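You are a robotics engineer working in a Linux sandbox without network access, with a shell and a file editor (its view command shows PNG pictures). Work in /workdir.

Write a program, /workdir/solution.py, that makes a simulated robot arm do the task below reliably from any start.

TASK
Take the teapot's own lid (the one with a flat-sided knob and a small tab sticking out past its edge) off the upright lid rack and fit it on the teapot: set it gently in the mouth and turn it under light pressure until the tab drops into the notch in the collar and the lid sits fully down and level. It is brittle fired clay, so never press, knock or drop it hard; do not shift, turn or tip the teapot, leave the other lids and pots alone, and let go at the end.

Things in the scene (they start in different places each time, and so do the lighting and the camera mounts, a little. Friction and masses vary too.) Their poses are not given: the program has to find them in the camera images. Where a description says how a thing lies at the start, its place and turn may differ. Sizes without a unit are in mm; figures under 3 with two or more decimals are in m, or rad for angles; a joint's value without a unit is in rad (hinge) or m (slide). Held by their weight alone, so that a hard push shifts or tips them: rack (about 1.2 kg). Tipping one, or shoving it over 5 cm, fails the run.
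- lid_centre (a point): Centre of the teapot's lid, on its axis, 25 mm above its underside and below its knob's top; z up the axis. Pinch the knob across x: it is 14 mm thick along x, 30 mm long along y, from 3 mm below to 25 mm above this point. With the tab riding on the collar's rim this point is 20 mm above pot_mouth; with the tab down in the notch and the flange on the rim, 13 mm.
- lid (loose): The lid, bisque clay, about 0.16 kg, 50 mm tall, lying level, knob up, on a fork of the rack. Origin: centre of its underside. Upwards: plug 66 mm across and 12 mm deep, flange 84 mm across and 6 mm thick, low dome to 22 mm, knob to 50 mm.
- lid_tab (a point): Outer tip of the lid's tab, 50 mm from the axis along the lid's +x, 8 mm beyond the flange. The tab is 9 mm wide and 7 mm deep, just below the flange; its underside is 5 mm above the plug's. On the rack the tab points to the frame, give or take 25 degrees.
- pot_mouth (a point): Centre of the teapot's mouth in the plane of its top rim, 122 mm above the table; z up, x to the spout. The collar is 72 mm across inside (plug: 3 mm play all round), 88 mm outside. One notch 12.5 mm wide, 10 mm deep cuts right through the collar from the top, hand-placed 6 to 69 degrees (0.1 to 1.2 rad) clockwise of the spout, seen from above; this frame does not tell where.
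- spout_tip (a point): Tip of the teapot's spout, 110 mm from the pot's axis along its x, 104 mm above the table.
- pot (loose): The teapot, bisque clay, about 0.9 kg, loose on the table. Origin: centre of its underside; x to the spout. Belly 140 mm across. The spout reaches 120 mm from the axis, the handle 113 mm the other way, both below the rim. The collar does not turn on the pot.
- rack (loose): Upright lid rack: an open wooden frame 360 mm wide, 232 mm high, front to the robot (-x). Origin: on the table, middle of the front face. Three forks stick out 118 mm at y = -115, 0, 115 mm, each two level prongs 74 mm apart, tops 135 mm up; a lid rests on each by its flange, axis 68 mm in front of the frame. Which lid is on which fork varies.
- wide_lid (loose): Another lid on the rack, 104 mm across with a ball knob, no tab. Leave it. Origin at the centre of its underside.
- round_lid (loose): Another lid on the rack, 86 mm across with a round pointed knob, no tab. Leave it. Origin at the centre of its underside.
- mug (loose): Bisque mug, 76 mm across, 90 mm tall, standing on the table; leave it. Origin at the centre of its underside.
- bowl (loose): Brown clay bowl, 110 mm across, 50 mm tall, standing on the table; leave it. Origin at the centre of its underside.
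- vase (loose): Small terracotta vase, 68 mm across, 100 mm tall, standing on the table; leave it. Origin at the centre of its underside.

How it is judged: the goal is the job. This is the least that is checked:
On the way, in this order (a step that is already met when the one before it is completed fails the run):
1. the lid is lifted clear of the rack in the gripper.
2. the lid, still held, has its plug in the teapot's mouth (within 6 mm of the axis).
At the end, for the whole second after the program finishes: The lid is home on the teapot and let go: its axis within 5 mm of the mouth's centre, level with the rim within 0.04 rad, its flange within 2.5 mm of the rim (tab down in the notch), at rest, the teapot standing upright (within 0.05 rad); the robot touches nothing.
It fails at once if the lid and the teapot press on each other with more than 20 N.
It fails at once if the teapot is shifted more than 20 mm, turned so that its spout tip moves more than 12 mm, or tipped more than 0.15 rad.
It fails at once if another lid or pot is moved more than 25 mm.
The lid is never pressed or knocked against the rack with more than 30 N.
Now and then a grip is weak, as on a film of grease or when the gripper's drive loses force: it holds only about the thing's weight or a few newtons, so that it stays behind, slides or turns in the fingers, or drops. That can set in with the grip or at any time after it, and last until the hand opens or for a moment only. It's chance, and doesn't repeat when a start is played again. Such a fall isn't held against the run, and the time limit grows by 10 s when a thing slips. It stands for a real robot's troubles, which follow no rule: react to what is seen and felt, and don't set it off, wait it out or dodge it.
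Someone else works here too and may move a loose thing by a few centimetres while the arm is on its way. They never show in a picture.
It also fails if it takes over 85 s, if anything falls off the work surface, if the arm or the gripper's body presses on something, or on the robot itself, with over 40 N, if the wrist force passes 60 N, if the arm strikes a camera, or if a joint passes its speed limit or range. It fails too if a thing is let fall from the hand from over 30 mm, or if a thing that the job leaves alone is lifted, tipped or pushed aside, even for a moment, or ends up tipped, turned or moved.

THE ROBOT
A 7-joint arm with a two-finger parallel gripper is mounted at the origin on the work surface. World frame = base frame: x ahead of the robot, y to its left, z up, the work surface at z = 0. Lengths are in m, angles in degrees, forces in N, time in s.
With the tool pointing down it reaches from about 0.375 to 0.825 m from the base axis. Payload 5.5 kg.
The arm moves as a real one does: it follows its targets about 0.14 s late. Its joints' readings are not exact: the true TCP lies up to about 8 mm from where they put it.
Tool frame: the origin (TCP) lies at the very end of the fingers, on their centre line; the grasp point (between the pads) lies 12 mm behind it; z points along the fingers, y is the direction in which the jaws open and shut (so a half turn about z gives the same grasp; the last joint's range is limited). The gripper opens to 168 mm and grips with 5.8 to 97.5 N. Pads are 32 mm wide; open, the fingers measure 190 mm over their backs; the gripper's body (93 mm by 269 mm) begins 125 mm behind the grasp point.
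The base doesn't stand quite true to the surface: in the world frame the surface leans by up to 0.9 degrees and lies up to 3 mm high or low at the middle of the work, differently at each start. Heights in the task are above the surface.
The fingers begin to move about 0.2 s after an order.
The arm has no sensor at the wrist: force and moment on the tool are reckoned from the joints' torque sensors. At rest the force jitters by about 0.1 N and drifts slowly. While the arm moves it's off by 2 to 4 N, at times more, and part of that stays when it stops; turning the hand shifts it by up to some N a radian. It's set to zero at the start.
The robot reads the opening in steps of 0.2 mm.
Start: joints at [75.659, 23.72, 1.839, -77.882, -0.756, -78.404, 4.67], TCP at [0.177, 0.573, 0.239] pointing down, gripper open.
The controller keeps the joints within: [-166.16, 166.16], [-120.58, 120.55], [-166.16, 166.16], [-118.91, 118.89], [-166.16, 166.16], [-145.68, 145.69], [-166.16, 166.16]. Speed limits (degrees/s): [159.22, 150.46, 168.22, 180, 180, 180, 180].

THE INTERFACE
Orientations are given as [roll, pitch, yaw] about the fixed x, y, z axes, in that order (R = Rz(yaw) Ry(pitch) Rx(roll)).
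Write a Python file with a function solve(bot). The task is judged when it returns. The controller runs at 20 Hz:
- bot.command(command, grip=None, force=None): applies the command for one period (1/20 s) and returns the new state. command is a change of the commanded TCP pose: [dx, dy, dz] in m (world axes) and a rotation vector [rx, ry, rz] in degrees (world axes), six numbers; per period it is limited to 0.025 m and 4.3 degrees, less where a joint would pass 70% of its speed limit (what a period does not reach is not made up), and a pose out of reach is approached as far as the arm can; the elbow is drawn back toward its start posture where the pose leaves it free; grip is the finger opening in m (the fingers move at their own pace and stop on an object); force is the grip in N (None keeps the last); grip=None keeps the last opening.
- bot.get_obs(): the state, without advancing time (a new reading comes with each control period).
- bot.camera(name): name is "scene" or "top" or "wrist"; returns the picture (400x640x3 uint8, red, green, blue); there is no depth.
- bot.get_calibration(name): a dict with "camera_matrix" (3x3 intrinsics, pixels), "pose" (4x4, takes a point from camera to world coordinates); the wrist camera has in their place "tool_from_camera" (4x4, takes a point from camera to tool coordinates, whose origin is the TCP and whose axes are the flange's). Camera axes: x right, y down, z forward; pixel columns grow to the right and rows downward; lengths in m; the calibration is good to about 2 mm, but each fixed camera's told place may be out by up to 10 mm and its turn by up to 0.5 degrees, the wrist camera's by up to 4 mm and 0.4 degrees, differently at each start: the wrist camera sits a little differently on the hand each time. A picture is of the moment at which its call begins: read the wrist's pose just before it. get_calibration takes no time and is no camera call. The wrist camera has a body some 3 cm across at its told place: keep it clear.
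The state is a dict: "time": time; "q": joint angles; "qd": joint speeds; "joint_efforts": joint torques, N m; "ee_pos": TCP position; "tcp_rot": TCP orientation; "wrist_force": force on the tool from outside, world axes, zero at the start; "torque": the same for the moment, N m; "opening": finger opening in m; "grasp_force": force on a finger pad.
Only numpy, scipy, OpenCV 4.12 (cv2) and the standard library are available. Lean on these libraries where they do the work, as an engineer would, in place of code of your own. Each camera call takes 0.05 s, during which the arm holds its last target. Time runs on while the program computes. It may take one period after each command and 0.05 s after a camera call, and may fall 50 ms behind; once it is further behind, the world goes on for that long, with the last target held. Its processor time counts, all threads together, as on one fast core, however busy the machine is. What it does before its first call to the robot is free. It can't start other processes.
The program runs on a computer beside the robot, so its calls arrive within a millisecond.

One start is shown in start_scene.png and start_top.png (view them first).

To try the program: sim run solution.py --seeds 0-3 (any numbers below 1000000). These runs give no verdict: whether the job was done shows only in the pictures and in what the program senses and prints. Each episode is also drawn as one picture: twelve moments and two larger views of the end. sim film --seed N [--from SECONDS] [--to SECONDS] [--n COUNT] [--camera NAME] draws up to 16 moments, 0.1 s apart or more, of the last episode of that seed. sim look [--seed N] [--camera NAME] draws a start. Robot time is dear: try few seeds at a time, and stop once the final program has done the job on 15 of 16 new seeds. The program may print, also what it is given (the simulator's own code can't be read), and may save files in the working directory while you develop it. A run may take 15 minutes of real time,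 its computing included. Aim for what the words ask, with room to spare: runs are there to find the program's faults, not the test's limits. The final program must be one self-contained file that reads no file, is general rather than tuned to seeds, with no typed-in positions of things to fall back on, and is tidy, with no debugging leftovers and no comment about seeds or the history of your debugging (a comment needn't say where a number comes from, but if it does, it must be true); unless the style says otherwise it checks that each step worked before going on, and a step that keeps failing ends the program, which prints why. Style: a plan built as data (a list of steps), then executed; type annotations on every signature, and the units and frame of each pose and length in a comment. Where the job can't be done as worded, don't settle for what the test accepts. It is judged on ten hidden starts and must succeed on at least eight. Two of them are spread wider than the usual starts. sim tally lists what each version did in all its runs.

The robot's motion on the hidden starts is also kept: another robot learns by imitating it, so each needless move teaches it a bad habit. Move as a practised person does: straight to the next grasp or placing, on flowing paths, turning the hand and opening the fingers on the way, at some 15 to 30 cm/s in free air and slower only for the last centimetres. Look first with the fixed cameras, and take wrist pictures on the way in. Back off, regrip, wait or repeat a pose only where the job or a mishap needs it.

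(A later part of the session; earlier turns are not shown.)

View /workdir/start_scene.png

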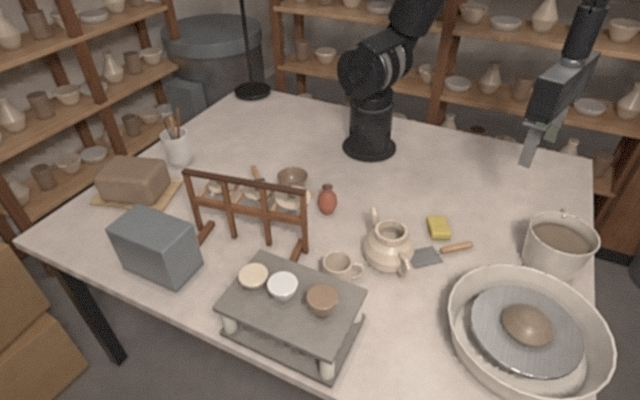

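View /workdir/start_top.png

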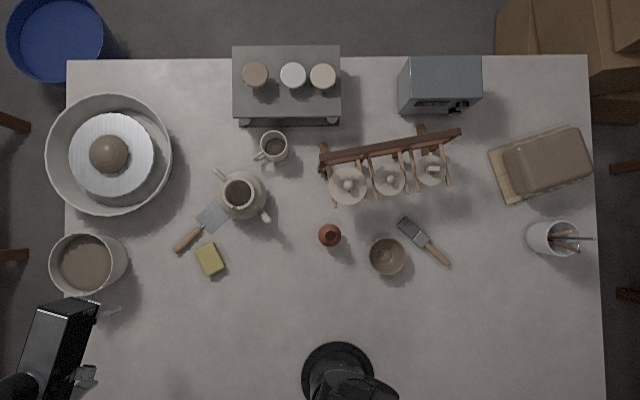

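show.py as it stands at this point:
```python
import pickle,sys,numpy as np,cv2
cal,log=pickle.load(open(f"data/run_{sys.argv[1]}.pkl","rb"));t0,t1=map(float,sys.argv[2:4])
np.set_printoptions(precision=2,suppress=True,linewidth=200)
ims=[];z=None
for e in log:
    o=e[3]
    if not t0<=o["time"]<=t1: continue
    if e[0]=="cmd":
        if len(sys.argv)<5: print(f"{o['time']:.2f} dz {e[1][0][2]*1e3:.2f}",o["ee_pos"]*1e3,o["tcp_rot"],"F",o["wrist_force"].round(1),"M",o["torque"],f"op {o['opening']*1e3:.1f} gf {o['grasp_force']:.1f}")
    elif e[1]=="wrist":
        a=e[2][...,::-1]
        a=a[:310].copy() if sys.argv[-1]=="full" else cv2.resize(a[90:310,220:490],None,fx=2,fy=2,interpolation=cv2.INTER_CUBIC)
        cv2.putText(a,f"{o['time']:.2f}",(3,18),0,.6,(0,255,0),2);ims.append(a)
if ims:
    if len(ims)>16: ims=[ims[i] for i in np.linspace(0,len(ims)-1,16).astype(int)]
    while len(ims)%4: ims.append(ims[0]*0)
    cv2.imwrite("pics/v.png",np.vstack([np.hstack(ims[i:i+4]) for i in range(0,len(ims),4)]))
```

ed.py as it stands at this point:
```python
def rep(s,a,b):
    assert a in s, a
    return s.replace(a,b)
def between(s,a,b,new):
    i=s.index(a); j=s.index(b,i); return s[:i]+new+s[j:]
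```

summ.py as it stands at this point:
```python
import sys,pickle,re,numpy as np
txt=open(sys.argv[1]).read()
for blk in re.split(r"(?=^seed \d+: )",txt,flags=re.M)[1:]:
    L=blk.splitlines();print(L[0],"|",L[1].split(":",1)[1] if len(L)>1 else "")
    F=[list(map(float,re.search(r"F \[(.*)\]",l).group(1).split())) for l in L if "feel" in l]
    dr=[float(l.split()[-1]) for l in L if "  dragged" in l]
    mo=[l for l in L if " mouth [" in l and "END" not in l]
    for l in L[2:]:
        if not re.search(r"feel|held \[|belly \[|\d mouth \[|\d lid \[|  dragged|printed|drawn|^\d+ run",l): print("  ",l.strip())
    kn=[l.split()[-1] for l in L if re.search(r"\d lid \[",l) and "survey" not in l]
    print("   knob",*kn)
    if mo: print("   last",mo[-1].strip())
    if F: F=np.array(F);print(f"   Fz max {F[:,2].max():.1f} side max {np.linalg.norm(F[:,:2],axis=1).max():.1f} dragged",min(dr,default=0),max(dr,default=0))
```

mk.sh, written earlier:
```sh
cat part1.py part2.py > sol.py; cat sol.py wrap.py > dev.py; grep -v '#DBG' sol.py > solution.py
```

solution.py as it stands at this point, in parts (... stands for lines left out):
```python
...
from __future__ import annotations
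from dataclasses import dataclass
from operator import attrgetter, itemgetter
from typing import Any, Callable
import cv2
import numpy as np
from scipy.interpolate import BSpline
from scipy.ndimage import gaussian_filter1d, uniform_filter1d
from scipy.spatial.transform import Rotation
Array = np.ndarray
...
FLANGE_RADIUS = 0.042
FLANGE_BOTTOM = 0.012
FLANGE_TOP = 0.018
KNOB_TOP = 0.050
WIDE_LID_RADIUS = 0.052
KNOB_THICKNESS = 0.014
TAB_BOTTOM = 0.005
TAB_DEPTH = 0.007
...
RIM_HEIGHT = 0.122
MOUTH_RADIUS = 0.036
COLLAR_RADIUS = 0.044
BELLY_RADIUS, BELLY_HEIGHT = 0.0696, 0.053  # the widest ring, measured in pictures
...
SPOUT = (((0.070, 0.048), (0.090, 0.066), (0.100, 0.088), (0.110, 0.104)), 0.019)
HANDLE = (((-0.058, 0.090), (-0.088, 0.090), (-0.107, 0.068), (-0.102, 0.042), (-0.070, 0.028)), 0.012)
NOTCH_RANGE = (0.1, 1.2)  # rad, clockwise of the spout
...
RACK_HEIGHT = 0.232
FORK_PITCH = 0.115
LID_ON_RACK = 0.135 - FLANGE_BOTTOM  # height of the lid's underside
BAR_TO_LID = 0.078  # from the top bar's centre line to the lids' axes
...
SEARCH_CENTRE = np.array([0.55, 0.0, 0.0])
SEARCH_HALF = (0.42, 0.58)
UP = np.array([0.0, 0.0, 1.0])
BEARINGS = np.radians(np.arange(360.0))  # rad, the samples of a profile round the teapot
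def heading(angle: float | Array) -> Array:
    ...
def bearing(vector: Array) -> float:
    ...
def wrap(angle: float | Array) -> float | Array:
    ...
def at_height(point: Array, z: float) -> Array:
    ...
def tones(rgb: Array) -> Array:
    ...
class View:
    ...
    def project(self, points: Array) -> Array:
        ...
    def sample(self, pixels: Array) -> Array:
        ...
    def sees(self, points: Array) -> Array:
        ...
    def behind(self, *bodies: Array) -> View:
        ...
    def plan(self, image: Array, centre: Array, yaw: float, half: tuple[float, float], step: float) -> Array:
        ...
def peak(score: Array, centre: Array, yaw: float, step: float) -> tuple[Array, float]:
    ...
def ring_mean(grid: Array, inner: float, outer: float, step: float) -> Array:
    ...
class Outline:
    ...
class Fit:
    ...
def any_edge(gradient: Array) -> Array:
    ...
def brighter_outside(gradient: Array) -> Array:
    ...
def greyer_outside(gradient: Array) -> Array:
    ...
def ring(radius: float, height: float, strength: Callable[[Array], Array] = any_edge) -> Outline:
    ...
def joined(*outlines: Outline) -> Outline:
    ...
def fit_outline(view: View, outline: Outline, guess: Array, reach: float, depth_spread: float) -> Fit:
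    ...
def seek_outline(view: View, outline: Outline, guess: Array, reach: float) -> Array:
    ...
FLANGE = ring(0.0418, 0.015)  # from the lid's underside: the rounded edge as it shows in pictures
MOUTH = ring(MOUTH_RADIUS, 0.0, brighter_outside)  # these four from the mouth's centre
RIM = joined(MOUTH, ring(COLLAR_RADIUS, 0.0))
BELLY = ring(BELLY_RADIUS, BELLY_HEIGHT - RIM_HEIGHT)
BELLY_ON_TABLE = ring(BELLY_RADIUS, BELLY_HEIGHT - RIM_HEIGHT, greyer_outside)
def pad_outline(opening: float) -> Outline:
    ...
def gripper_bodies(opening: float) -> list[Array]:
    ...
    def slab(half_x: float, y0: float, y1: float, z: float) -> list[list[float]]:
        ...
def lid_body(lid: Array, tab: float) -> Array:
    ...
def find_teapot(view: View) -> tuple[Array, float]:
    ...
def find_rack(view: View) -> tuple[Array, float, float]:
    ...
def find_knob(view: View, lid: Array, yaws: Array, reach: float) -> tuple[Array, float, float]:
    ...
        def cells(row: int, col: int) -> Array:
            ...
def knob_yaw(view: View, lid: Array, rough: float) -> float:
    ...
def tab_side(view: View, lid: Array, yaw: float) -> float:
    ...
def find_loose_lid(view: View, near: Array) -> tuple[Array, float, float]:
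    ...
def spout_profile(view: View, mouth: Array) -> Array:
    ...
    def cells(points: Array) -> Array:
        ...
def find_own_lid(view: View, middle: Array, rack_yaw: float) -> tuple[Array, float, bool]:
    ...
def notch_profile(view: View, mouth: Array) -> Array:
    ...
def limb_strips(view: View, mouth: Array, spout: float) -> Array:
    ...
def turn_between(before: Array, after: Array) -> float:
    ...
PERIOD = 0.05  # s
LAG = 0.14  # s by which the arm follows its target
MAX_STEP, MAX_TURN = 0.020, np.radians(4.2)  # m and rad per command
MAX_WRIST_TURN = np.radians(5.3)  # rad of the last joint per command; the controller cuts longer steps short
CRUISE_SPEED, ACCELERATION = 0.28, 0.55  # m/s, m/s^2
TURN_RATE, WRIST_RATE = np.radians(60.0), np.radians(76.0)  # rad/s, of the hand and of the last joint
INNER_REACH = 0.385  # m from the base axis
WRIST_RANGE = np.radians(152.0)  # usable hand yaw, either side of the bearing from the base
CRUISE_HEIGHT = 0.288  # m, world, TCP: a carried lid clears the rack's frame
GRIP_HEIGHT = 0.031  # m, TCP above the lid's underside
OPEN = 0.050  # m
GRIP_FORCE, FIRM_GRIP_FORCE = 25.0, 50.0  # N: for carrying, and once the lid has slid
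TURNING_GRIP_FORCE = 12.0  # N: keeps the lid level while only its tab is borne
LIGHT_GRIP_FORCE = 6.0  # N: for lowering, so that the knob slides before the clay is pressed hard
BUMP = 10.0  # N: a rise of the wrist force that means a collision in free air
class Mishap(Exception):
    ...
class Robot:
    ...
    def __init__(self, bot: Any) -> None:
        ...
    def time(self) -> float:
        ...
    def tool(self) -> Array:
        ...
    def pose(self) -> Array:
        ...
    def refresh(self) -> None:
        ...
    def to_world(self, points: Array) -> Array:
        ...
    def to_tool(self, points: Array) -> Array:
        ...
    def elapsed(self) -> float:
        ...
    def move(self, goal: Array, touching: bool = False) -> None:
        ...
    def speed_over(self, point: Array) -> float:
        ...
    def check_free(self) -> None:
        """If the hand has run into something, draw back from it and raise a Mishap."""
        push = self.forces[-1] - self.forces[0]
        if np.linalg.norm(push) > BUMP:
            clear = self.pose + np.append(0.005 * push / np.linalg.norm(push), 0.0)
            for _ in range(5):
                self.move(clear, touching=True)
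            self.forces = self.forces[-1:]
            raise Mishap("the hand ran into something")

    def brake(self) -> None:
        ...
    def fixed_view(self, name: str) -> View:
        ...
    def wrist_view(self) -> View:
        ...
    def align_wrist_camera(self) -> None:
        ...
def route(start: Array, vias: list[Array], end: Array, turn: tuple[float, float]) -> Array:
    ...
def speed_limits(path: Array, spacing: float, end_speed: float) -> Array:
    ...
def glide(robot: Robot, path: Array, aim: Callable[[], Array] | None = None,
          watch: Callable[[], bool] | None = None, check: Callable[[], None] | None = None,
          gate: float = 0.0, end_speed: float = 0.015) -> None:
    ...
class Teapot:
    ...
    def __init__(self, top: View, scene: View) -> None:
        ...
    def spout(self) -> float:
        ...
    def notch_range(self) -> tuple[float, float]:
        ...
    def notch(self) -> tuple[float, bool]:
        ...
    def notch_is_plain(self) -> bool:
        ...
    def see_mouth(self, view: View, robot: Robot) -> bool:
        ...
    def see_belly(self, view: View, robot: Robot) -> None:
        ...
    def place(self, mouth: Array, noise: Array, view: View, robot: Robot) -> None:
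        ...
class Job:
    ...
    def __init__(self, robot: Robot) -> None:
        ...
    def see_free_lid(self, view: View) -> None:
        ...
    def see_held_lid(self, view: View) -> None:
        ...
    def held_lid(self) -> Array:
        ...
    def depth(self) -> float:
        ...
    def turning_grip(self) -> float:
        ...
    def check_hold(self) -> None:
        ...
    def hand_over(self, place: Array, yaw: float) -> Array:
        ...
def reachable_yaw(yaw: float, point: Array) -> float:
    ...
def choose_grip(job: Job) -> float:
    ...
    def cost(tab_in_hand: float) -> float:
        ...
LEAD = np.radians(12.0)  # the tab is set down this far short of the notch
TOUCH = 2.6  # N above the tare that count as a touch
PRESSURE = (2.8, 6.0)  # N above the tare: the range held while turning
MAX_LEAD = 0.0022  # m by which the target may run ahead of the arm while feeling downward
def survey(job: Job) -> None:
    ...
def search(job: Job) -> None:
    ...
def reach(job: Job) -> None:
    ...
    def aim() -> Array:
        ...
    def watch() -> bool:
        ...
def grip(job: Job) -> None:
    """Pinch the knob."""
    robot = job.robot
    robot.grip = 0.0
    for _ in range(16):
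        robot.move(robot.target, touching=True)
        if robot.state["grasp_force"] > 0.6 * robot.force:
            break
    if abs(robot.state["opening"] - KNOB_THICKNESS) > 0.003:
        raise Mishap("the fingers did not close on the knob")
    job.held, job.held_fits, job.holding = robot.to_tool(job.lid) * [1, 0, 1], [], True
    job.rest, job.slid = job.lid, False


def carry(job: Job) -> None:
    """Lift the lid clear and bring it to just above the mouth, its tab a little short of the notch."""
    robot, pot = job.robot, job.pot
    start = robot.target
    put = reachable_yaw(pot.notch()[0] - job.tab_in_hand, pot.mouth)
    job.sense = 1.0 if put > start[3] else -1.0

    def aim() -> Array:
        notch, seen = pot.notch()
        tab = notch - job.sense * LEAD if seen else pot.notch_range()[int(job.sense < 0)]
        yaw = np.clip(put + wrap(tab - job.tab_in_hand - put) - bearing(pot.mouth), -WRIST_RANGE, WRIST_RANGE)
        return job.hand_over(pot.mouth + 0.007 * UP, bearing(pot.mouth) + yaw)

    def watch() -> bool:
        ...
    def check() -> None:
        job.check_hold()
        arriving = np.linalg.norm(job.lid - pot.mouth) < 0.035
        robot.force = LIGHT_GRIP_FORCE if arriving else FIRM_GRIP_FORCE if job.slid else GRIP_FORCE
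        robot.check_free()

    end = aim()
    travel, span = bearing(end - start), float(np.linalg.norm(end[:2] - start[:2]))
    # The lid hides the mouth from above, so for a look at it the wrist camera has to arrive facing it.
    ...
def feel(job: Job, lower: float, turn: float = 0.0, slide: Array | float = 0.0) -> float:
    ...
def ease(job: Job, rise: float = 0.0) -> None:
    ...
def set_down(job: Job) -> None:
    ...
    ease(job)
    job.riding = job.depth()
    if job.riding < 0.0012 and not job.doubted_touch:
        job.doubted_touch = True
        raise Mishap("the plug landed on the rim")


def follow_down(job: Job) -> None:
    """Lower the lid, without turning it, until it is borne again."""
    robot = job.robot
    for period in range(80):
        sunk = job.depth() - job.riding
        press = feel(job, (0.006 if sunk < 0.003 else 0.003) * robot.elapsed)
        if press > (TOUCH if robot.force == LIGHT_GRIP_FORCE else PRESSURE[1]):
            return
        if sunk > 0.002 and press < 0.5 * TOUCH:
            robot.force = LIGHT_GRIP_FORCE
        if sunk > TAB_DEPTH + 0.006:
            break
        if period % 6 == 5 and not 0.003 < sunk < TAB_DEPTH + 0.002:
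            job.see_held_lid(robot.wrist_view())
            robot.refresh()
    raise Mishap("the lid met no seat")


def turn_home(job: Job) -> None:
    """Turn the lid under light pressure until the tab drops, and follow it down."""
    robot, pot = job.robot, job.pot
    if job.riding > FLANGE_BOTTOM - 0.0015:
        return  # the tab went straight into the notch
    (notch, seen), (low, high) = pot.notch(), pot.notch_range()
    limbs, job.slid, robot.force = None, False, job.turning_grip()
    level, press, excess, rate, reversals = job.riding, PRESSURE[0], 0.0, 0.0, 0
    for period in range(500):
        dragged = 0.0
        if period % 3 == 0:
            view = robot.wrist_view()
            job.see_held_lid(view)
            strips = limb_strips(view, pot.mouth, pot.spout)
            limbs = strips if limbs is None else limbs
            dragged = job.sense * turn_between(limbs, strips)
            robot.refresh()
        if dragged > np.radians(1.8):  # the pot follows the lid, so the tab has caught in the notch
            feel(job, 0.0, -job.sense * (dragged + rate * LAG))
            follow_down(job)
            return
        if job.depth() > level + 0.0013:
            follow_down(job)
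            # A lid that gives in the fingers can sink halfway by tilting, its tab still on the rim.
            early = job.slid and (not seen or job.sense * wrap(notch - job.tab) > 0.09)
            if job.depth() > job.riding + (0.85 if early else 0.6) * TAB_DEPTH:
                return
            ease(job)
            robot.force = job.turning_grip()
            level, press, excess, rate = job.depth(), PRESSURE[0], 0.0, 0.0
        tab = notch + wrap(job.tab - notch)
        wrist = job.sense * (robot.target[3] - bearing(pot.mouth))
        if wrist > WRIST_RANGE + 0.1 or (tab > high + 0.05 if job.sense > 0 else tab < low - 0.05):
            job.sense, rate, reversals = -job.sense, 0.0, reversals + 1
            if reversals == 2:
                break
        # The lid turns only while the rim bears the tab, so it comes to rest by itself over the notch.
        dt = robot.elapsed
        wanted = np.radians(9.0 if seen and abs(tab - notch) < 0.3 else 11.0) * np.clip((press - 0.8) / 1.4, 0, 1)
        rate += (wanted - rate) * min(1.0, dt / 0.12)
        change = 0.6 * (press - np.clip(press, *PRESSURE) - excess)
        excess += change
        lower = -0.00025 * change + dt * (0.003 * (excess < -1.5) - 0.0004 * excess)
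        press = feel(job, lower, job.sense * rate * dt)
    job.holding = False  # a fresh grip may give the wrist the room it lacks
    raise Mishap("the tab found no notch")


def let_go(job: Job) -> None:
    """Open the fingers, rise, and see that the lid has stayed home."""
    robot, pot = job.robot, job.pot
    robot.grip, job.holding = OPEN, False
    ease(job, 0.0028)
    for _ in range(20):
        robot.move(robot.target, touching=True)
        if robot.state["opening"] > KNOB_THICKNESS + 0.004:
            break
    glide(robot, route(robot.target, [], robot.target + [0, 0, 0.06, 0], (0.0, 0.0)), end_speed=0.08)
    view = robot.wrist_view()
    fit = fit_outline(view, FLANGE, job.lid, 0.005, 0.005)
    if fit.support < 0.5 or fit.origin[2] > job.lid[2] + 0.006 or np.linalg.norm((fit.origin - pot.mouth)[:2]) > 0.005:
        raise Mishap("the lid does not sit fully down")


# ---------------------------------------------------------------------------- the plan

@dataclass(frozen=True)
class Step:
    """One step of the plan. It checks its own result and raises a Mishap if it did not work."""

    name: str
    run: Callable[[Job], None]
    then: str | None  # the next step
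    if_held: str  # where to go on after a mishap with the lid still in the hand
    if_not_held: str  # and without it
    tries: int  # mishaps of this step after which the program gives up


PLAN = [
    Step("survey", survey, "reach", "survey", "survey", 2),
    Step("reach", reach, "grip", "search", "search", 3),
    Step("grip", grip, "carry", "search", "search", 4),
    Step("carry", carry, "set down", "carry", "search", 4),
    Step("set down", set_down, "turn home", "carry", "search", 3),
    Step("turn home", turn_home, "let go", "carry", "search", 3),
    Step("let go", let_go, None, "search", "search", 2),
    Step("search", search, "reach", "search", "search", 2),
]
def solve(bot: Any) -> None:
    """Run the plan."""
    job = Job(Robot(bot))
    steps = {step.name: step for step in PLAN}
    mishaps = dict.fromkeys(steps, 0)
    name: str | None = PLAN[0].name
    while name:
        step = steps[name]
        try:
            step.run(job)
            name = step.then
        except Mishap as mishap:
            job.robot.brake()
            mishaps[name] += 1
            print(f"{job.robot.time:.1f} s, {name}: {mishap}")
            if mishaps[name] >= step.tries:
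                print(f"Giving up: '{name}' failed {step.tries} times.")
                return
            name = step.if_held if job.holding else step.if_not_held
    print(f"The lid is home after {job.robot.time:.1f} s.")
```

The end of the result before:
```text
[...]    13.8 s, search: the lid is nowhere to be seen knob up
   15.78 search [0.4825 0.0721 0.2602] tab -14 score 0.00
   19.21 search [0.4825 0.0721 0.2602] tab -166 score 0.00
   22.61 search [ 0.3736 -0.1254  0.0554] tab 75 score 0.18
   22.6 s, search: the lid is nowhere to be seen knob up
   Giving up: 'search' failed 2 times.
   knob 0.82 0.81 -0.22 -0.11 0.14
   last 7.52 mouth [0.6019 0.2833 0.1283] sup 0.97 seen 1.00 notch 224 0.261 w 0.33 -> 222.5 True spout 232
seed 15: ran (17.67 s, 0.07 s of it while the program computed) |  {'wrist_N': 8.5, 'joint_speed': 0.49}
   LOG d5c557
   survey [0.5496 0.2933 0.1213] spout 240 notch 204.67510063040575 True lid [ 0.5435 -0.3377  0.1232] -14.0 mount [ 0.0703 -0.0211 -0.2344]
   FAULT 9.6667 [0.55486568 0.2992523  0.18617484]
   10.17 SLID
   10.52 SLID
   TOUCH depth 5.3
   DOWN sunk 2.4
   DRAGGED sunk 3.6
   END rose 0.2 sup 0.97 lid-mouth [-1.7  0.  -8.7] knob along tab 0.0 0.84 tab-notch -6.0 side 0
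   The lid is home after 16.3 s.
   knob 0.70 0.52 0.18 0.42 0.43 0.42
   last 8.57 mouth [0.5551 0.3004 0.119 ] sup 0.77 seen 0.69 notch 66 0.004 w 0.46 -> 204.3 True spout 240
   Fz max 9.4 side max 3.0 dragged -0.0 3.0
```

```bash
cd /workdir && awk '/^seed 15: ran/,0' out.txt | awk '/FAULT/,0' | cut -c1-110; python3 show.py 7ebf70 8.8 10.2; ls -t pics | head -5
```

```bash
cd /workdir && python3 - <<'E'
import pickle,cv2,numpy as np
cal,log=pickle.load(open("data/run_4c9258.pkl","rb"))
c=[e for e in log if e[0]=="cam" and e[3]["time"]>6.9]
print([(e[1],round(e[3]["time"],2)) for e in c])
ims=[e[2][...,::-1] for e in c][:9]
while len(ims)%3: ims.append(ims[0]*0)
cv2.imwrite("pics/v.png",np.vstack([np.hstack(ims[i:i+3]) for i in range(0,len(ims),3)]))
E
```

View /workdir/pics/v.png

```text
    FAULT 9.6667 [0.55486568 0.2992523  0.18617484]
    9.77 held [ 0.4  0.2 31. ] sup 0.93 open 0.0139 F 6.0
    9.77    belly [-0.8 -1.5  2.7] sup 0.91 seen 0.61 doubt [1.4 1.4 2.1]
    9.97 held [-0.4 -0.7 34.2] sup 0.72 open 0.0167 F 0.2
    9.97    belly [-0.2 -1.1  2.1] sup 0.89 seen 0.62 doubt [1.1 1.1 1.7]
    10.17 held [-2.3 -2.4 33.2] sup 0.79 open 0.0170 F 0.3
    10.17 SLID
    10.17    belly [-0.2 -0.5  1.8] sup 0.95 seen 0.62 doubt [0.8 0.8 1.4]
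    10.37 held [-2.9 -3.9 33.2] sup 0.72 open 0.0153 F 6.1
    10.37    belly [-0.  -0.5  1.6] sup 0.93 seen 0.63 doubt [0.7 0.7 1.1]
    10.52 held [-4.  -3.7 38.1] sup 0.77 open 0.0148 F 5.7
    10.52 SLID
      feel 10.62 tgt 0.78 d 0.25 off [0.3 2.9] tab 12.0 F [ 1.5 -1.3 -4.2]
      feel 10.67 tgt -0.15 d -0.32 off [0.3 2.6] tab 12.0 F [ 1.3 -1.2 -3.9]
      feel 10.72 tgt -0.29 d -0.47 off [0.1 2.2] tab 12.0 F [ 1.5 -0.9 -4.2]
      feel 10.77 tgt -0.11 d -0.29 off [-0.2  1.8] tab 12.0 F [ 0.7 -0.8 -3.9]
      feel 10.82 tgt 0.16 d -0.02 off [-0.3  1.6] tab 12.0 F [-0.2  0.2 -3.9]
    10.82 held [-4.  -2.5 39.7] sup 0.89 open 0.0147 F 5.8
      feel 10.92 tgt -0.30 d 1.00 off [-0.9  1.1] tab 12.0 F [-0.4  0.1 -2.9]
      feel 10.97 tgt -0.60 d 1.05 off [-0.7  1.1] tab 12.0 F [-0.9  0.2 -2.2]
      feel 11.02 tgt -0.75 d 1.24 off [-0.5  1. ] tab 12.0 F [-0.9 -0.2 -1.6]
      feel 11.07 tgt -0.75 d 1.57 off [-0.4  0.8] tab 12.0 F [-1.  -0.4 -1.7]
      feel 11.12 tgt -0.65 d 1.98 off [-0.4  0.7] tab 12.0 F [-0.1 -1.  -0.7]
      feel 11.17 tgt -0.52 d 2.39 off [-0.4  0.7] tab 12.0 F [-0.4 -1.2 -0.5]
      feel 11.22 tgt -0.41 d 2.74 off [-0.5  0.7] tab 12.0 F [ 0.1 -1.5 -0.3]
      feel 11.27 tgt -0.34 d 3.03 off [-0.4  0.7] tab 12.0 F [-0.2 -1.8  0.2]
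      feel 11.32 tgt -0.31 d 3.27 off [-0.4  0.7] tab 12.0 F [ 0.4 -1.8  0.6]
      feel 11.37 tgt -0.33 d 3.44 off [-0.3  0.7] tab 12.0 F [ 0.2 -2.2  0.5]
      feel 11.42 tgt -0.37 d 3.61 off [-0.3  0.7] tab 12.0 F [ 0.8 -2.   0.2]
      feel 11.47 tgt -0.40 d 3.78 off [-0.2  0.7] tab 12.0 F [ 0.9 -2.   0.3]
      feel 11.52 tgt -0.41 d 3.97 off [-0.2  0.6] tab 12.0 F [ 1.1 -1.5  0.7]
      feel 11.57 tgt -0.40 d 4.17 off [-0.2  0.6] tab 12.0 F [ 0.7 -0.9  0.5]
      feel 11.62 tgt -0.40 d 4.38 off [-0.2  0.6] tab 12.0 F [ 0.6 -0.7  1. ]
      feel 11.67 tgt -0.42 d 4.56 off [-0.2  0.6] tab 12.0 F [ 0.8 -0.6  1.9]
      feel 11.72 tgt -0.44 d 4.74 off [-0.1  0.6] tab 12.0 F [ 0.9 -1.1  0.9]
      feel 11.77 tgt -0.45 d 4.92 off [-0.1  0.5] tab 12.0 F [ 1.7 -0.9  1.6]
      feel 11.82 tgt -0.49 d 5.08 off [0.  0.5] tab 12.0 F [ 2.3 -0.8  2.3]
      feel 11.87 tgt -0.55 d 5.22 off [0.1 0.5] tab 12.0 F [ 1.9 -1.1  3.2]
    TOUCH depth 5.3
    11.92 held [-3.9 -1.1 37.5] sup 0.95 open 0.0141 F 6.0
      dragged -0.0
      feel 12.02 tgt 0.28 d 4.78 off [-0.5 -0. ] tab 12.0 F [ 1.8 -2.3  1. ]
      feel 12.07 tgt 0.00 d 4.80 off [-0.5 -0. ] tab 11.8 F [ 1.1 -1.6 -0. ]
      feel 12.12 tgt -0.43 d 4.81 off [-0.6 -0.1] tab 11.5 F [ 0.2 -1.8  1. ]
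    12.12 held [-3.7 -0.8 37.6] sup 0.98 open 0.0139 F 20.4
      dragged -0.0
      feel 12.22 tgt -0.51 d 4.81 off [-1.1 -0.6] tab 11.1 F [ 1.3 -2.   4.6]
      feel 12.27 tgt -0.07 d 4.98 off [-1.  -0.6] tab 10.9 F [ 1.8 -2.4  4.3]
      feel 12.32 tgt 0.19 d 5.14 off [-1.  -0.5] tab 10.8 F [ 2.4 -1.6  5.1]
    12.32 held [-3.6 -0.5 37.5] sup 0.98 open 0.0139 F 20.4
      dragged -0.0
      feel 12.42 tgt 0.22 d 4.88 off [-1.5 -0.9] tab 10.4 F [ 2.2 -1.   4.2]
      feel 12.47 tgt 0.19 d 4.84 off [-1.6 -0.9] tab 10.0 F [ 1.8 -1.8  3.3]
      feel 12.52 tgt 0.18 d 4.81 off [-1.5 -0.9] tab 9.6 F [ 1.1 -2.2  2.9]
    12.52 held [-3.7 -0.5 38.3] sup 0.91 open 0.0139 F 20.4
      dragged 0.5
      feel 12.62 tgt 0.18 d 5.06 off [-1.6 -1. ] tab 8.8 F [ 1.2 -2.2  3.4]
      feel 12.67 tgt 0.18 d 5.06 off [-1.5 -1. ] tab 8.4 F [ 1.2 -2.4  2.9]
      feel 12.72 tgt 0.18 d 5.06 off [-1.5 -1. ] tab 7.9 F [ 1.4 -2.4  1.5]
    12.72 held [-3.7 -0.4 38.3] sup 0.95 open 0.0139 F 20.4
      dragged 0.5
      feel 12.82 tgt -0.04 d 5.30 off [-1.6 -1.1] tab 7.1 F [ 2.  -1.3  0.4]
      feel 12.87 tgt -0.46 d 5.30 off [-1.5 -1.1] tab 6.7 F [ 1.5 -1.2  0.7]
      feel 12.92 tgt -0.65 d 5.37 off [-1.6 -1.1] tab 6.4 F [ 1.5 -0.6  2.6]
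    12.92 held [-3.7 -0.6 38. ] sup 0.95 open 0.0139 F 20.4
      dragged -0.0
      feel 13.02 tgt 0.03 d 5.78 off [-1.8 -1.2] tab 6.0 F [1.6 0.1 0.3]
      feel 13.07 tgt -0.23 d 5.95 off [-1.8 -1.3] tab 5.7 F [1.5 0.6 0.8]
      feel 13.12 tgt -0.35 d 6.03 off [-1.9 -1.4] tab 5.4 F [ 0.7 -0.4  0.5]
    13.12 held [-3.7 -0.7 37.4] sup 0.96 open 0.0139 F 20.4
      dragged 0.5
      feel 13.22 tgt -0.52 d 6.26 off [-1.9 -1.4] tab 4.9 F [ 1.6 -1.1  0.2]
      feel 13.27 tgt -0.63 d 6.42 off [-1.9 -1.4] tab 4.8 F [ 1.5 -1.4 -0.6]
      feel 13.32 tgt -0.76 d 6.64 off [-1.9 -1.4] tab 4.7 F [ 0.7 -1.6 -1. ]
    13.32 held [-3.6 -0.7 37.8] sup 0.95 open 0.0139 F 20.4
      dragged -0.0
      feel 13.42 tgt -0.68 d 7.19 off [-2.2 -1.2] tab 4.6 F [ 1.3 -0.6  1.1]
      feel 13.47 tgt -0.69 d 7.48 off [-2.2 -1. ] tab 4.6 F [ 0.6 -0.5  4.5]
      feel 13.52 tgt -0.73 d 7.74 off [-2.2 -0.9] tab 4.6 F [-0.2  1.3  8.5]
    DOWN sunk 2.4
      feel 13.62 tgt 0.26 d 8.23 off [-2.2 -0.4] tab 4.6 F [-1.3  0.9  8.2]
      feel 13.67 tgt 0.62 d 8.22 off [-2.2 -0.4] tab 4.5 F [-1.5  0.8  7.5]
      feel 13.72 tgt 0.57 d 8.12 off [-2.1 -0.3] tab 4.4 F [-0.8  0.1  4.2]
    13.72 held [-3.1 -0.2 38.4] sup 0.95 open 0.0139 F 18.8
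      dragged 0.5
      feel 13.82 tgt 0.22 d 8.08 off [-2.  -0.5] tab 4.0 F [ 0.9 -0.3  1.6]
      feel 13.87 tgt -0.04 d 8.10 off [-2.  -0.5] tab 3.7 F [-0.1  0.2  0.8]
      feel 13.92 tgt -0.25 d 8.14 off [-2.  -0.6] tab 3.2 F [-0.2  1.4  2.5]
    13.92 held [-3.3 -0.1 39.1] sup 0.88 open 0.0139 F 18.8
      dragged 0.5
      feel 14.02 tgt 0.02 d 8.33 off [-2.  -0.8] tab 2.6 F [0.2 1.9 4.6]
      feel 14.07 tgt 0.15 d 8.35 off [-1.9 -0.7] tab 2.3 F [0.5 2.3 4.7]
      feel 14.12 tgt 0.20 d 8.35 off [-1.8 -0.7] tab 1.8 F [-0.4  1.4  3.5]
    14.12 held [-3.  -0.4 37.1] sup 1.00 open 0.0139 F 18.8
      dragged 0.5
      feel 14.22 tgt 0.21 d 8.31 off [-1.8 -0.7] tab 1.1 F [ 0.  -0.8  3.9]
      feel 14.27 tgt 0.22 d 8.32 off [-1.8 -0.7] tab 0.7 F [-0.1 -0.8  4. ]
      feel 14.32 tgt 0.23 d 8.32 off [-1.8 -0.7] tab 0.2 F [-0.4 -1.4  4.3]
    14.32 held [-3.1 -0.2 38. ] sup 0.96 open 0.0139 F 18.8
      dragged 1.0
      feel 14.42 tgt 0.17 d 8.23 off [-1.5 -1.2] tab -0.7 F [0.9 1.8 3.3]
      feel 14.47 tgt 0.10 d 8.16 off [-1.3 -1.8] tab -1.2 F [-0.   0.8  1.7]
      feel 14.52 tgt -0.17 d 8.08 off [-1.  -2.4] tab -1.7 F [-0.2  1.1 -0.1]
    14.52 held [-3.1 -0.4 37.3] sup 0.98 open 0.0139 F 18.8
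      dragged 1.0
      feel 14.62 tgt -1.02 d 7.91 off [-0.9 -2.9] tab -2.5 F [ 0.2  1.7 -1.4]
      feel 14.67 tgt -1.52 d 7.96 off [-1.  -2.8] tab -2.7 F [-0.2  1.6 -0.3]
      feel 14.72 tgt -1.46 d 8.19 off [-1.4 -2.9] tab -2.9 F [-1.1  0.6  0.7]
    14.72 held [-3.2 -0.5 37.4] sup 0.98 open 0.0139 F 18.8
      dragged 1.0
      feel 14.82 tgt -1.31 d 8.50 off [-1.3 -2.9] tab -3.1 F [-0.5  1.8  9.4]
      feel 14.87 tgt -0.31 d 8.58 off [-1.2 -2.8] tab -3.1 F [-0.9  1.6  8.7]
      feel 14.92 tgt 0.02 d 8.62 off [-1.2 -2.8] tab -3.2 F [-1.1  1.4  9.1]
    14.92 held [-3.1 -0.3 38.3] sup 0.95 open 0.0139 F 18.8
      dragged 1.0
      feel 15.02 tgt 0.30 d 8.73 off [-1.2 -2.8] tab -3.5 F [ 1.7 -0.3  7.6]
      feel 15.07 tgt 0.19 d 8.74 off [-1.2 -2.8] tab -3.8 F [ 1.5 -0.2  6.6]
      feel 15.12 tgt 0.01 d 8.74 off [-1.2 -2.7] tab -4.3 F [0.5 0.6 6.4]
    15.12 held [-2.9 -0.3 38. ] sup 0.96 open 0.0139 F 18.8
      dragged 1.5
      feel 15.22 tgt -0.08 d 8.75 off [-1.2 -2.8] tab -5.0 F [-0.3  0.6  6.4]
      feel 15.27 tgt -0.11 d 8.75 off [-1.2 -2.8] tab -5.4 F [-0.6  0.6  6.5]
      feel 15.32 tgt -0.10 d 8.75 off [-1.1 -2.7] tab -5.9 F [0.  0.6 7. ]
    15.32 held [-2.9 -0.5 37.1] sup 0.96 open 0.0139 F 18.8
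      dragged 3.0
      feel 15.42 tgt -0.10 d 8.74 off [-1.1 -2.8] tab -6.6 F [1.3 0.5 7.5]
      feel 15.47 tgt -0.09 d 8.90 off [-1.4 -2.5] tab -6.0 F [-0.5 -0.8  7.2]
    DRAGGED sunk 3.6
      feel 15.57 open 0.0139 d 9.33 F [ 0.  -1.3  2.6]
      feel 15.62 open 0.0139 d 8.78 F [ 0.3 -2.1 -2.3]
      feel 15.67 open 0.0139 d 8.10 F [ 1.9 -0.5 -1.9]
      feel 15.72 open 0.0187 d 7.47 F [ 1.2  0.2 -0.8]
    END rose 0.2 sup 0.97 lid-mouth [-1.7  0.  -8.7] knob along tab 0.0 0.84 tab-notch -6.0 side 0
    The lid is home after 16.3 s.
seed 4 drawn, picture: /workdir/pics/film_33_4.png
seed 14 drawn, picture: /workdir/pics/film_33_14.png
seed 15 drawn, picture: /workdir/pics/film_33_15.png
seed 18 drawn, picture: /workdir/pics/film_33_18.png
4 run
8.80 dz 1.40 [539.83   6.89 158.13] [179.84   0.01 -79.27] F [ 3.1 -1.2  5.4] M [ 0.32  0.12 -0.74] op 13.9 gf 24.9
8.85 dz 2.75 [539.96   6.92 158.32] [179.86   0.01 -79.27] F [ 4.4 -1.7 -0.2] M [ 0.15 -0.15 -0.81] op 13.9 gf 24.9
8.95 dz 11.03 [540.69   6.86 159.84] [-180.     -0.02  -79.27] F [ 5.6 -2.2 -1.9] M [-0.03 -0.38 -0.7 ] op 13.9 gf 25.0
9.00 dz 6.90 [538.69   6.68 161.93] [179.79   0.01 -79.29] F [ 3.9 -0.5 -4.1] M [-0.03 -0.03 -0.59] op 13.9 gf 25.0
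9.05 dz 8.29 [537.01   6.5  166.88] [179.59   0.03 -79.29] F [ 2.4 -1.3 -4.1] M [-0.11  0.16 -0.67] op 13.9 gf 25.0
9.15 dz 19.26 [539.66   6.71 182.27] [179.93  -0.01 -79.25] F [ 5.3 -1.9 -1.4] M [-0.04 -0.26 -0.75] op 13.9 gf 25.0
9.20 dz 7.66 [540.04   6.78 190.49] [179.99  -0.01 -79.12] F [ 5.2 -1.  -3.4] M [-0.04 -0.09 -0.77] op 13.9 gf 25.0
9.25 dz 6.56 [539.83   6.69 200.11] [179.95  -0.01 -78.33] F [ 3.8 -0.7 -1.5] M [-0.   -0.01 -0.73] op 13.9 gf 25.0
9.35 dz 9.03 [542.12   7.03 217.77] [-179.71   -0.06  -75.63] F [ 4.6 -2.   0. ] M [-0.07 -0.14 -0.76] op 13.9 gf 25.0
9.40 dz 4.47 [542.13   7.12 223.75] [-179.67   -0.07  -73.78] F [ 3.3 -0.4 -2.5] M [-0.19  0.04 -0.51] op 13.9 gf 25.0
9.45 dz 4.01 [541.38   6.92 229.06] [-179.77   -0.07  -71.23] F [ 3.9 -2.4 -1.5] M [-0.12  0.03 -0.87] op 13.9 gf 25.0
9.50 dz -17.24 [541.32   6.93 233.9 ] [-179.78   -0.08  -68.6 ] F [ 2.2 -1.8  0.2] M [-0.19  0.24 -0.66] op 13.9 gf 25.0
9.55 dz 0.00 [542.69   7.4  235.84] [-179.61   -0.08  -67.62] F [ 3.5 -1.8  0.3] M [-0.19 -0.   -0.66] op 13.9 gf 25.0
9.60 dz 0.00 [543.38   7.35 234.64] [-179.57   -0.08  -68.41] F [ 2.1 -1.5  1.3] M [ 0.07 -0.16 -0.39] op 13.9 gf 25.0
9.65 dz 0.00 [543.88   6.73 232.22] [-179.59   -0.11  -69.63] F [5.  0.2 1.1] M [ 0.44 -0.36 -0.67] op 13.9 gf 25.0
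9.70 dz 0.00 [543.62   5.85 229.92] [-179.71   -0.12  -70.44] F [ 3.4 -0.7 -0.9] M [ 0.13 -0.13 -0.55] op 13.9 gf 25.0
9.75 dz 0.92 [543.35   5.17 228.12] [-179.81   -0.13  -70.95] F [ 3.  -2.  -1.1] M [ 0.07 -0.15 -0.6 ] op 13.9 gf 25.0
9.80 dz 2.64 [543.03   4.86 227.  ] [-179.89   -0.12  -71.24] F [ 3.1 -0.2 -1.1] M [ 0.13 -0.19 -0.44] op 13.9 gf 25.0
9.90 dz 11.01 [542.94   4.84 226.71] [-179.92   -0.12  -71.5 ] F [ 3.4 -1.2 -0.7] M [ 0.11 -0.15 -0.59] op 13.9 gf 25.0
9.95 dz 6.89 [542.05   4.83 227.49] [179.94  -0.08 -71.57] F [ 4.2 -0.3 -2.4] M [ 0.2  -0.32 -0.54] op 13.9 gf 25.0
10.00 dz 8.27 [540.28   4.85 231.03] [179.65   0.01 -71.63] F [ 3.1 -1.4 -4.1] M [-0.06  0.06 -0.7 ] op 13.9 gf 25.0
10.10 dz 14.13 [541.83   6.69 244.55] [179.82   0.06 -71.57] F [ 4.6 -0.4 -1.6] M [-0.07 -0.17 -0.58] op 13.9 gf 25.0
10.15 dz 6.10 [542.36   8.04 251.83] [179.93   0.1  -71.45] F [ 3.8 -0.7 -2.3] M [-0.01 -0.08 -0.65] op 13.9 gf 25.0
10.20 dz 4.80 [542.29   8.7  259.84] [179.96   0.12 -71.08] F [ 2.6 -1.3 -1.6] M [-0.07  0.04 -0.6 ] op 13.9 gf 25.0
v.png
film_33_18.png
film_33_15.png
film_33_14.png
film_33_4.png
```

```text
[('wrist', 6.92), ('wrist', 7.12), ('wrist', 7.32), ('wrist', 7.52), ('wrist', 8.97), ('wrist', 10.71), ('top', 13.77), ('wrist', 15.78), ('wrist', 19.21), ('top', 22.61)]
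```

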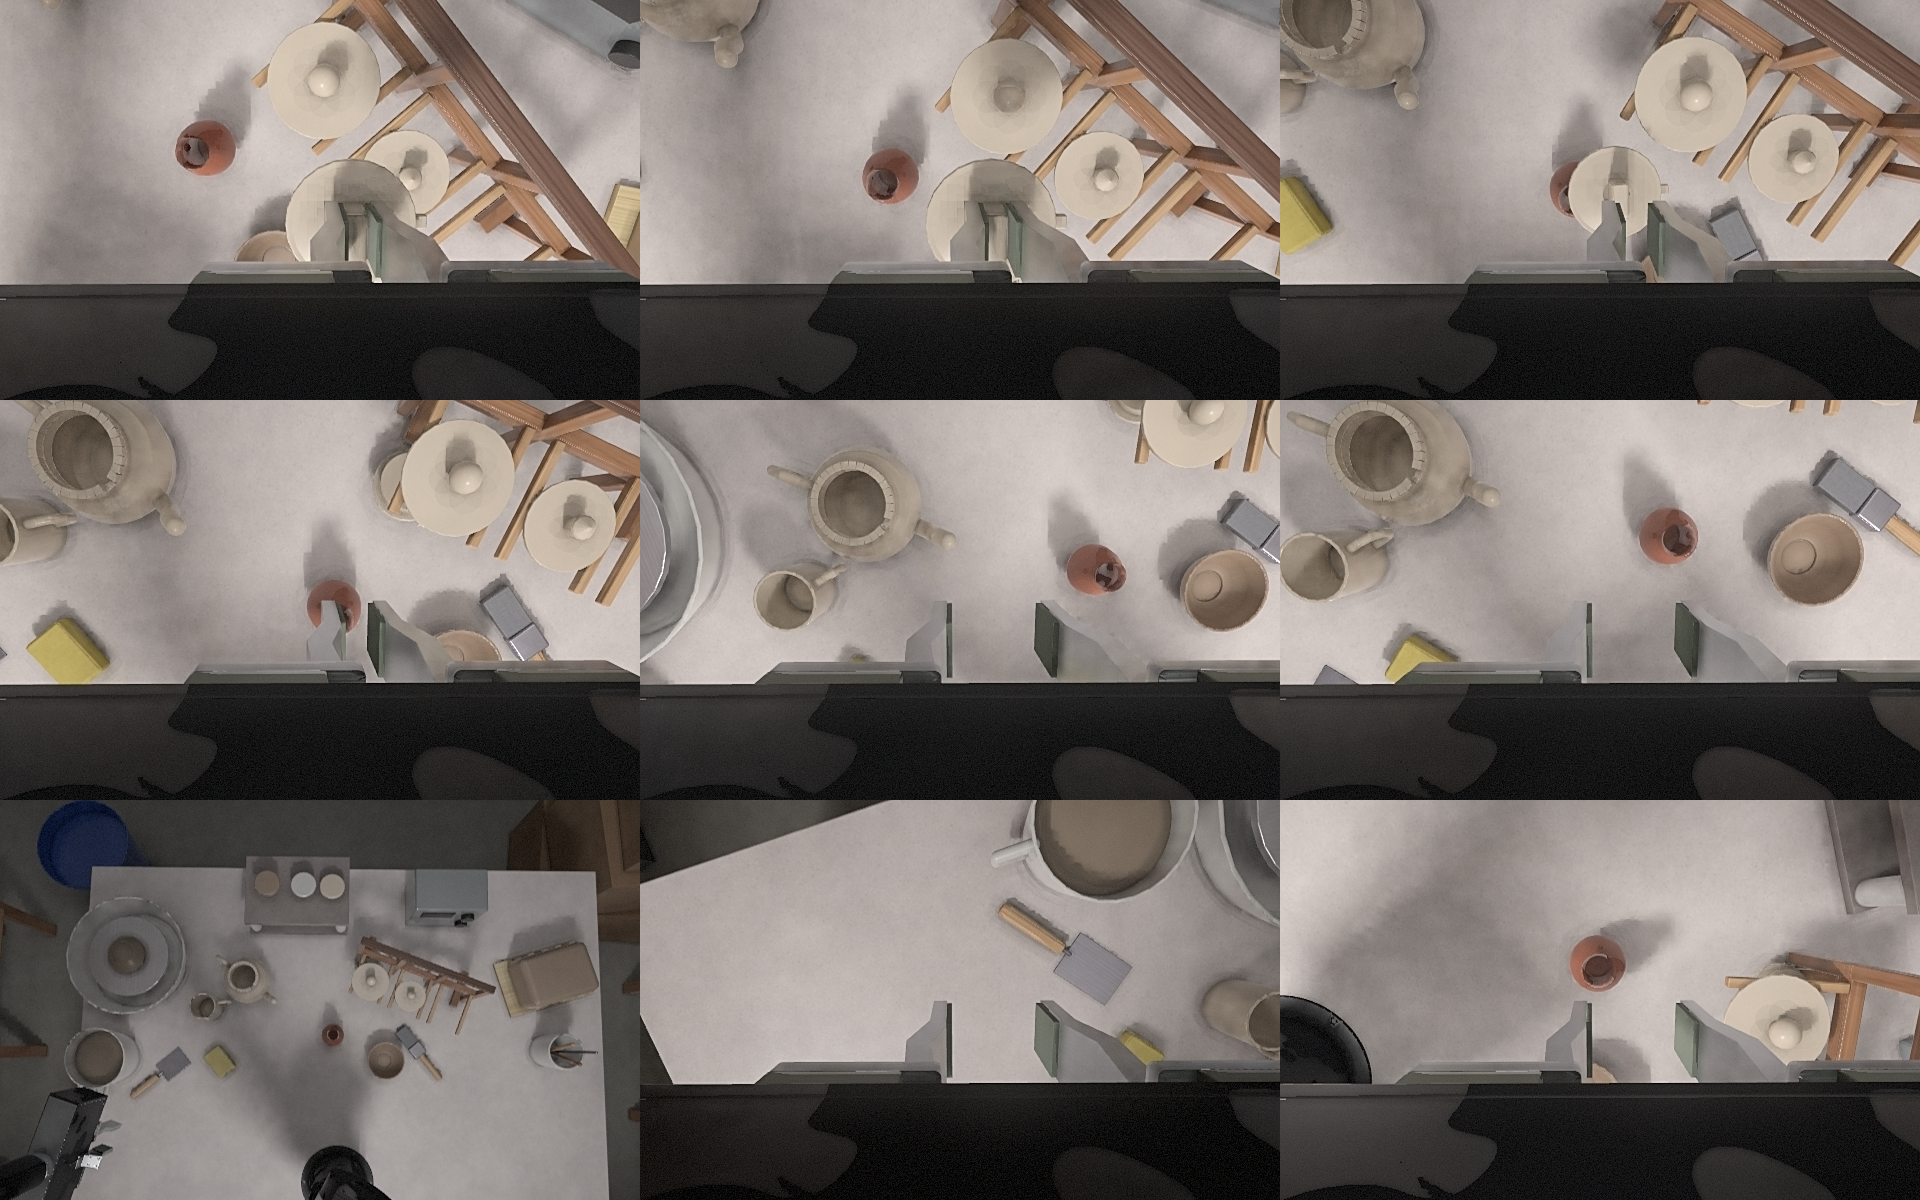

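```bash
cd /workdir && cat > e3.py <<'E'
from ed import *
s=open("part2.py").read()
s=rep(s,'''        push = self.forces[-1] - self.forces[0]
        if np.linalg.norm(push) > BUMP:
''','''        before = np.median(self.forces[:6], axis=0)
        push = self.forces[-1] - before
        if np.linalg.norm(push) > BUMP and np.linalg.norm(self.forces[-1]) > np.linalg.norm(before) + 0.4 * BUMP:
''')
s=rep(s,'''    job.rest, job.slid = job.lid, False

''','''    job.rest, job.slid = job.lid, False
    if robot.state["grasp_force"] < 0.4 * robot.force:
        raise Mishap("the grip is too weak")


def loosen(job: Job) -> None:
    """Open the fingers just clear of the knob, for a fresh grip."""
    robot = job.robot
    robot.grip, job.holding = KNOB_THICKNESS + 0.012, False
    for _ in range(20):
        robot.move(robot.target, touching=True)
        if robot.state["opening"] > KNOB_THICKNESS + 0.008:
            return
    raise Mishap("the fingers did not open")

''')
s=rep(s,'''Step("grip", grip, "carry", "search", "search", 4),''','''Step("grip", grip, "carry", "loosen", "search", 4),''')
s=rep(s,'''    Step("search", search, "reach", "search", "search", 2),''','''    Step("loosen", loosen, "grip", "loosen", "loosen", 2),
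    Step("search", search, "reach", "search", "search", 1),''')
s=between(s,"def follow_down(","def turn_home(",'''def follow_down(job: Job) -> None:
    """Lower the lid, without turning it, until it is borne again.

    Until it hangs free the knob may be sliding up the fingers, so it is watched. Close to the
    seat no picture is taken, as that would delay the stop.
    """
    robot = job.robot
    for period in range(80):
        sunk, free = job.depth() - job.riding, robot.force == LIGHT_GRIP_FORCE
        press = feel(job, (0.006 if sunk < 0.003 else 0.003) * robot.elapsed)
        if press > (TOUCH if free else PRESSURE[1]):
            return
        if sunk > TAB_DEPTH + 0.006:
            break
        if sunk > 0.002 and press < 0.5 * TOUCH:
            robot.force = LIGHT_GRIP_FORCE
        elif period % 3 == 2 and press > 0.5 * TOUCH and not free:
            job.see_held_lid(robot.wrist_view())
            robot.refresh()
    raise Mishap("the lid met no seat")


''')
s=rep(s,'''            feel(job, 0.0, -job.sense * (dragged + rate * LAG))
            follow_down(job)
''','''            robot.force = LIGHT_GRIP_FORCE
            ease(job, 0.001)
            for _ in range(4):
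                feel(job, 0.0, -job.sense * (dragged + rate * LAG) / 4)
            follow_down(job)
''')
s=rep(s,'''        if dragged > np.radians(1.8)''','''        weak = weak + 1 if robot.state["grasp_force"] < 0.5 * LIGHT_GRIP_FORCE else 0
        if weak > 10:
            job.holding = False
            raise Mishap("the grip is too weak to turn the lid")
        if dragged > np.radians(1.8)''')
s=rep(s,"level, press, excess, rate, reversals = job.riding, PRESSURE[0], 0.0, 0.0, 0","level, press, excess, rate, reversals, weak = job.riding, PRESSURE[0], 0.0, 0.0, 0, 0")
s=rep(s,"job.lid[2] + 0.006 or","job.lid[2] + 0.004 or")
s=rep(s,'''print(f"Giving up: '{name}' failed {step.tries} times.")''','''print(f"Giving up: '{name}' has used up its {step.tries} tries.")''')
open("part2.py","w").write(s)
E
python3 e3.py && sh mk.sh && cat > faults.txt <<'E'
FAULTS={"7ebf70":(lambda o,s:o["ee_pos"][1]>0.04,0.4)}
import dataclasses, hashlib
def _nm(job): return hashlib.md5(np.array(job.robot.bot.get_calibration("top")["pose"]).tobytes()).hexdigest()[:6]
_done=set()
def _wrap(step):
    def run(job):
        key=(_nm(job),step.name)
        if key not in _done:
            _done.add(key)
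            if key==("2a1738","reach"): job.lid=job.lid+[0.025,0.03,0]
            if key==("2a1738","carry"): job.pot.mouth=job.pot.mouth+[-0.03,0.025,0]
            if key==("4c9258","turn home"):
                job.holding=False; raise Mishap("TEST")
            if key==("4c9258","grip"):
                step.run(job); raise Mishap("TEST weak")
            if key==("4a0eb3","carry"):
                sb=job.pot.see_belly
                def see(v,r):
                    if "b" not in _done and np.linalg.norm((job.lid-job.pot.mouth)[:2])<0.03:
                        _done.add("b"); job.pot.mouth=job.pot.mouth+[0.02,0.025,0]; print("FAULT",r.time)
                    sb(v,r)
                job.pot.see_belly=see
        step.run(job)
    return dataclasses.replace(step,run=run)
PLAN=[_wrap(s) for s in PLAN]
E
cat dev.py faults.txt > devf.py; sim run devf.py --seeds 14,18,4,16 > out.txt; python3 summ.py out.txt
```

```text
seed 14: ran (17.33 s, 0.13 s of it while the program computed) |  {'wrist_N': 8.38, 'joint_speed': 0.29}
   LOG 2a1738
   survey [0.5966 0.1582 0.1208] spout 140 notch 105.74336443544986 True lid [ 0.5117 -0.2767  0.1226] 23.0 mount [ 0.0697 -0.0257 -0.2367]
   7.23 POT MOVED [ 30.6 -25.    1.1] turn 0
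   TOUCH depth 6.0
   DOWN sunk 1.4
   DOWN sunk 6.9
   END rose -1.2 sup 1.00 lid-mouth [  0.5   0.5 -14.1] knob along tab 2.0 -0.07 tab-notch 2.6 side 0
   The lid is home after 15.9 s.
   knob 0.88 0.93 0.94 0.34 0.63 0.78 0.79
   last 7.63 mouth [0.6036 0.1552 0.1246] sup 0.94 seen 0.80 notch 106 0.326 w 0.86 -> 105.7 True spout 140
   Fz max 9.5 side max 2.8 dragged 0.0 0.5
seed 18: ran (16.15 s, 2.0 s of it while the program computed) |  {'wrist_N': 3.81, 'joint_speed': 0.36}
   LOG 7ebf70
   survey [0.4609 0.18   0.1207] spout 256 notch 198.74314179382853 True lid [0.5326 0.0064 0.1234] 3.0000000000000004 mount [ 0.0702 -0.0256 -0.2343]
   FAULT 7.0417 [0.51901885 0.04279763 0.29245673]
   7.9 s, carry: the lid slipped out of the fingers
   8.99 search [0.4542 0.1824 0.0387] tab 181 score 0.20
   10.74 search [0.4597 0.193  0.0469] tab -110 score 0.23
   14.14 search [ 0.5351 -0.1096  0.1222] tab 17 score 0.36
   14.1 s, search: the lid is nowhere to be seen knob up
   Giving up: 'search' has used up its 1 tries.
   knob 0.87 0.85 0.85 0.80 0.46 -0.15 0.12 0.51
   last 7.59 mouth [0.4609 0.1824 0.1241] sup 0.98 seen 1.00 notch 227 0.157 w 0.78 -> 225.4 True spout 252
seed 4: stopped at 24.52 s: the program stopped with an error, or used up its computing time (24.52 s, 0.07 s of it while the program computed) |  {'wrist_N': 10.54, 'joint_speed': 0.5}
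   LOG 4c9258
   survey [0.5929 0.2803 0.1213] spout 232 notch 220.48694797136585 True lid [ 0.5005 -0.292   0.124 ] -29.000000000000004 mount [ 0.0697 -0.0249 -0.2401]
   5.4 s, grip: TEST weak
   7.92 SLID
   TOUCH depth 5.4
   12.2 s, turn home: TEST
   15.1 s, carry: the hand ran into something
   File "/workdir/devf.py", line 1260, in solve
   pickle.dump((cal,log),open(f"data/run_{name}.pkl","wb"))
   ~~~~~~~~~~~^^^^^^^^^^^^^^^^^^^^^^^^^^^^^^^^^^^^^^^^^^^^^
   OSError: [Errno 27] File too large
   
   TOUCH depth 5.6
   DOWN sunk 6.5
   END rose 0.7 sup 0.91 lid-mouth [  0.3   0.8 -11.4] knob along tab 0.0 0.88 tab-notch 0.0 side -180
   The lid is home after 24.5 s.
   knob 0.81 0.81 -0.18 -0.15 0.12 0.80 0.87 0.84 0.88 0.84
   last 17.38 mouth [0.6003 0.2831 0.1258] sup 0.98 seen 0.72 notch 226 0.036 w 0.97 -> 223.3 True spout 232
   Fz max 9.6 side max 3.6 dragged -0.0 -0.0
seed 16: ran (16.82 s, 0.07 s of it while the program computed) |  {'wrist_N': 6.85, 'joint_speed': 0.32}
   LOG 4a0eb3
   survey [0.5306 0.2139 0.1213] spout 184 notch 138.19172077444617 True lid [ 0.4658 -0.2653  0.1229] 15.000000000000002 mount [ 0.0705 -0.0246 -0.2348]
   FAULT 8.0167
   8.02 POT MOVED [-20.3 -24.3   1.1] turn 0
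   TOUCH depth 5.9
   DOWN sunk 2.4
   DOWN sunk 7.5
   END rose 0.1 sup 1.00 lid-mouth [  0.9   1.1 -13.4] knob along tab 0.0 0.42 tab-notch 2.7 side 0
   The lid is home after 15.5 s.
   knob 0.67 0.77 0.85 0.90 0.90 0.90 0.91 0.91
   last 7.82 mouth [0.541  0.2258 0.125 ] sup 0.81 seen 0.83 notch 137 0.362 w 0.95 -> 136.7 True spout 188
   Fz max 8.7 side max 3.4 dragged 0.0 0.0
```

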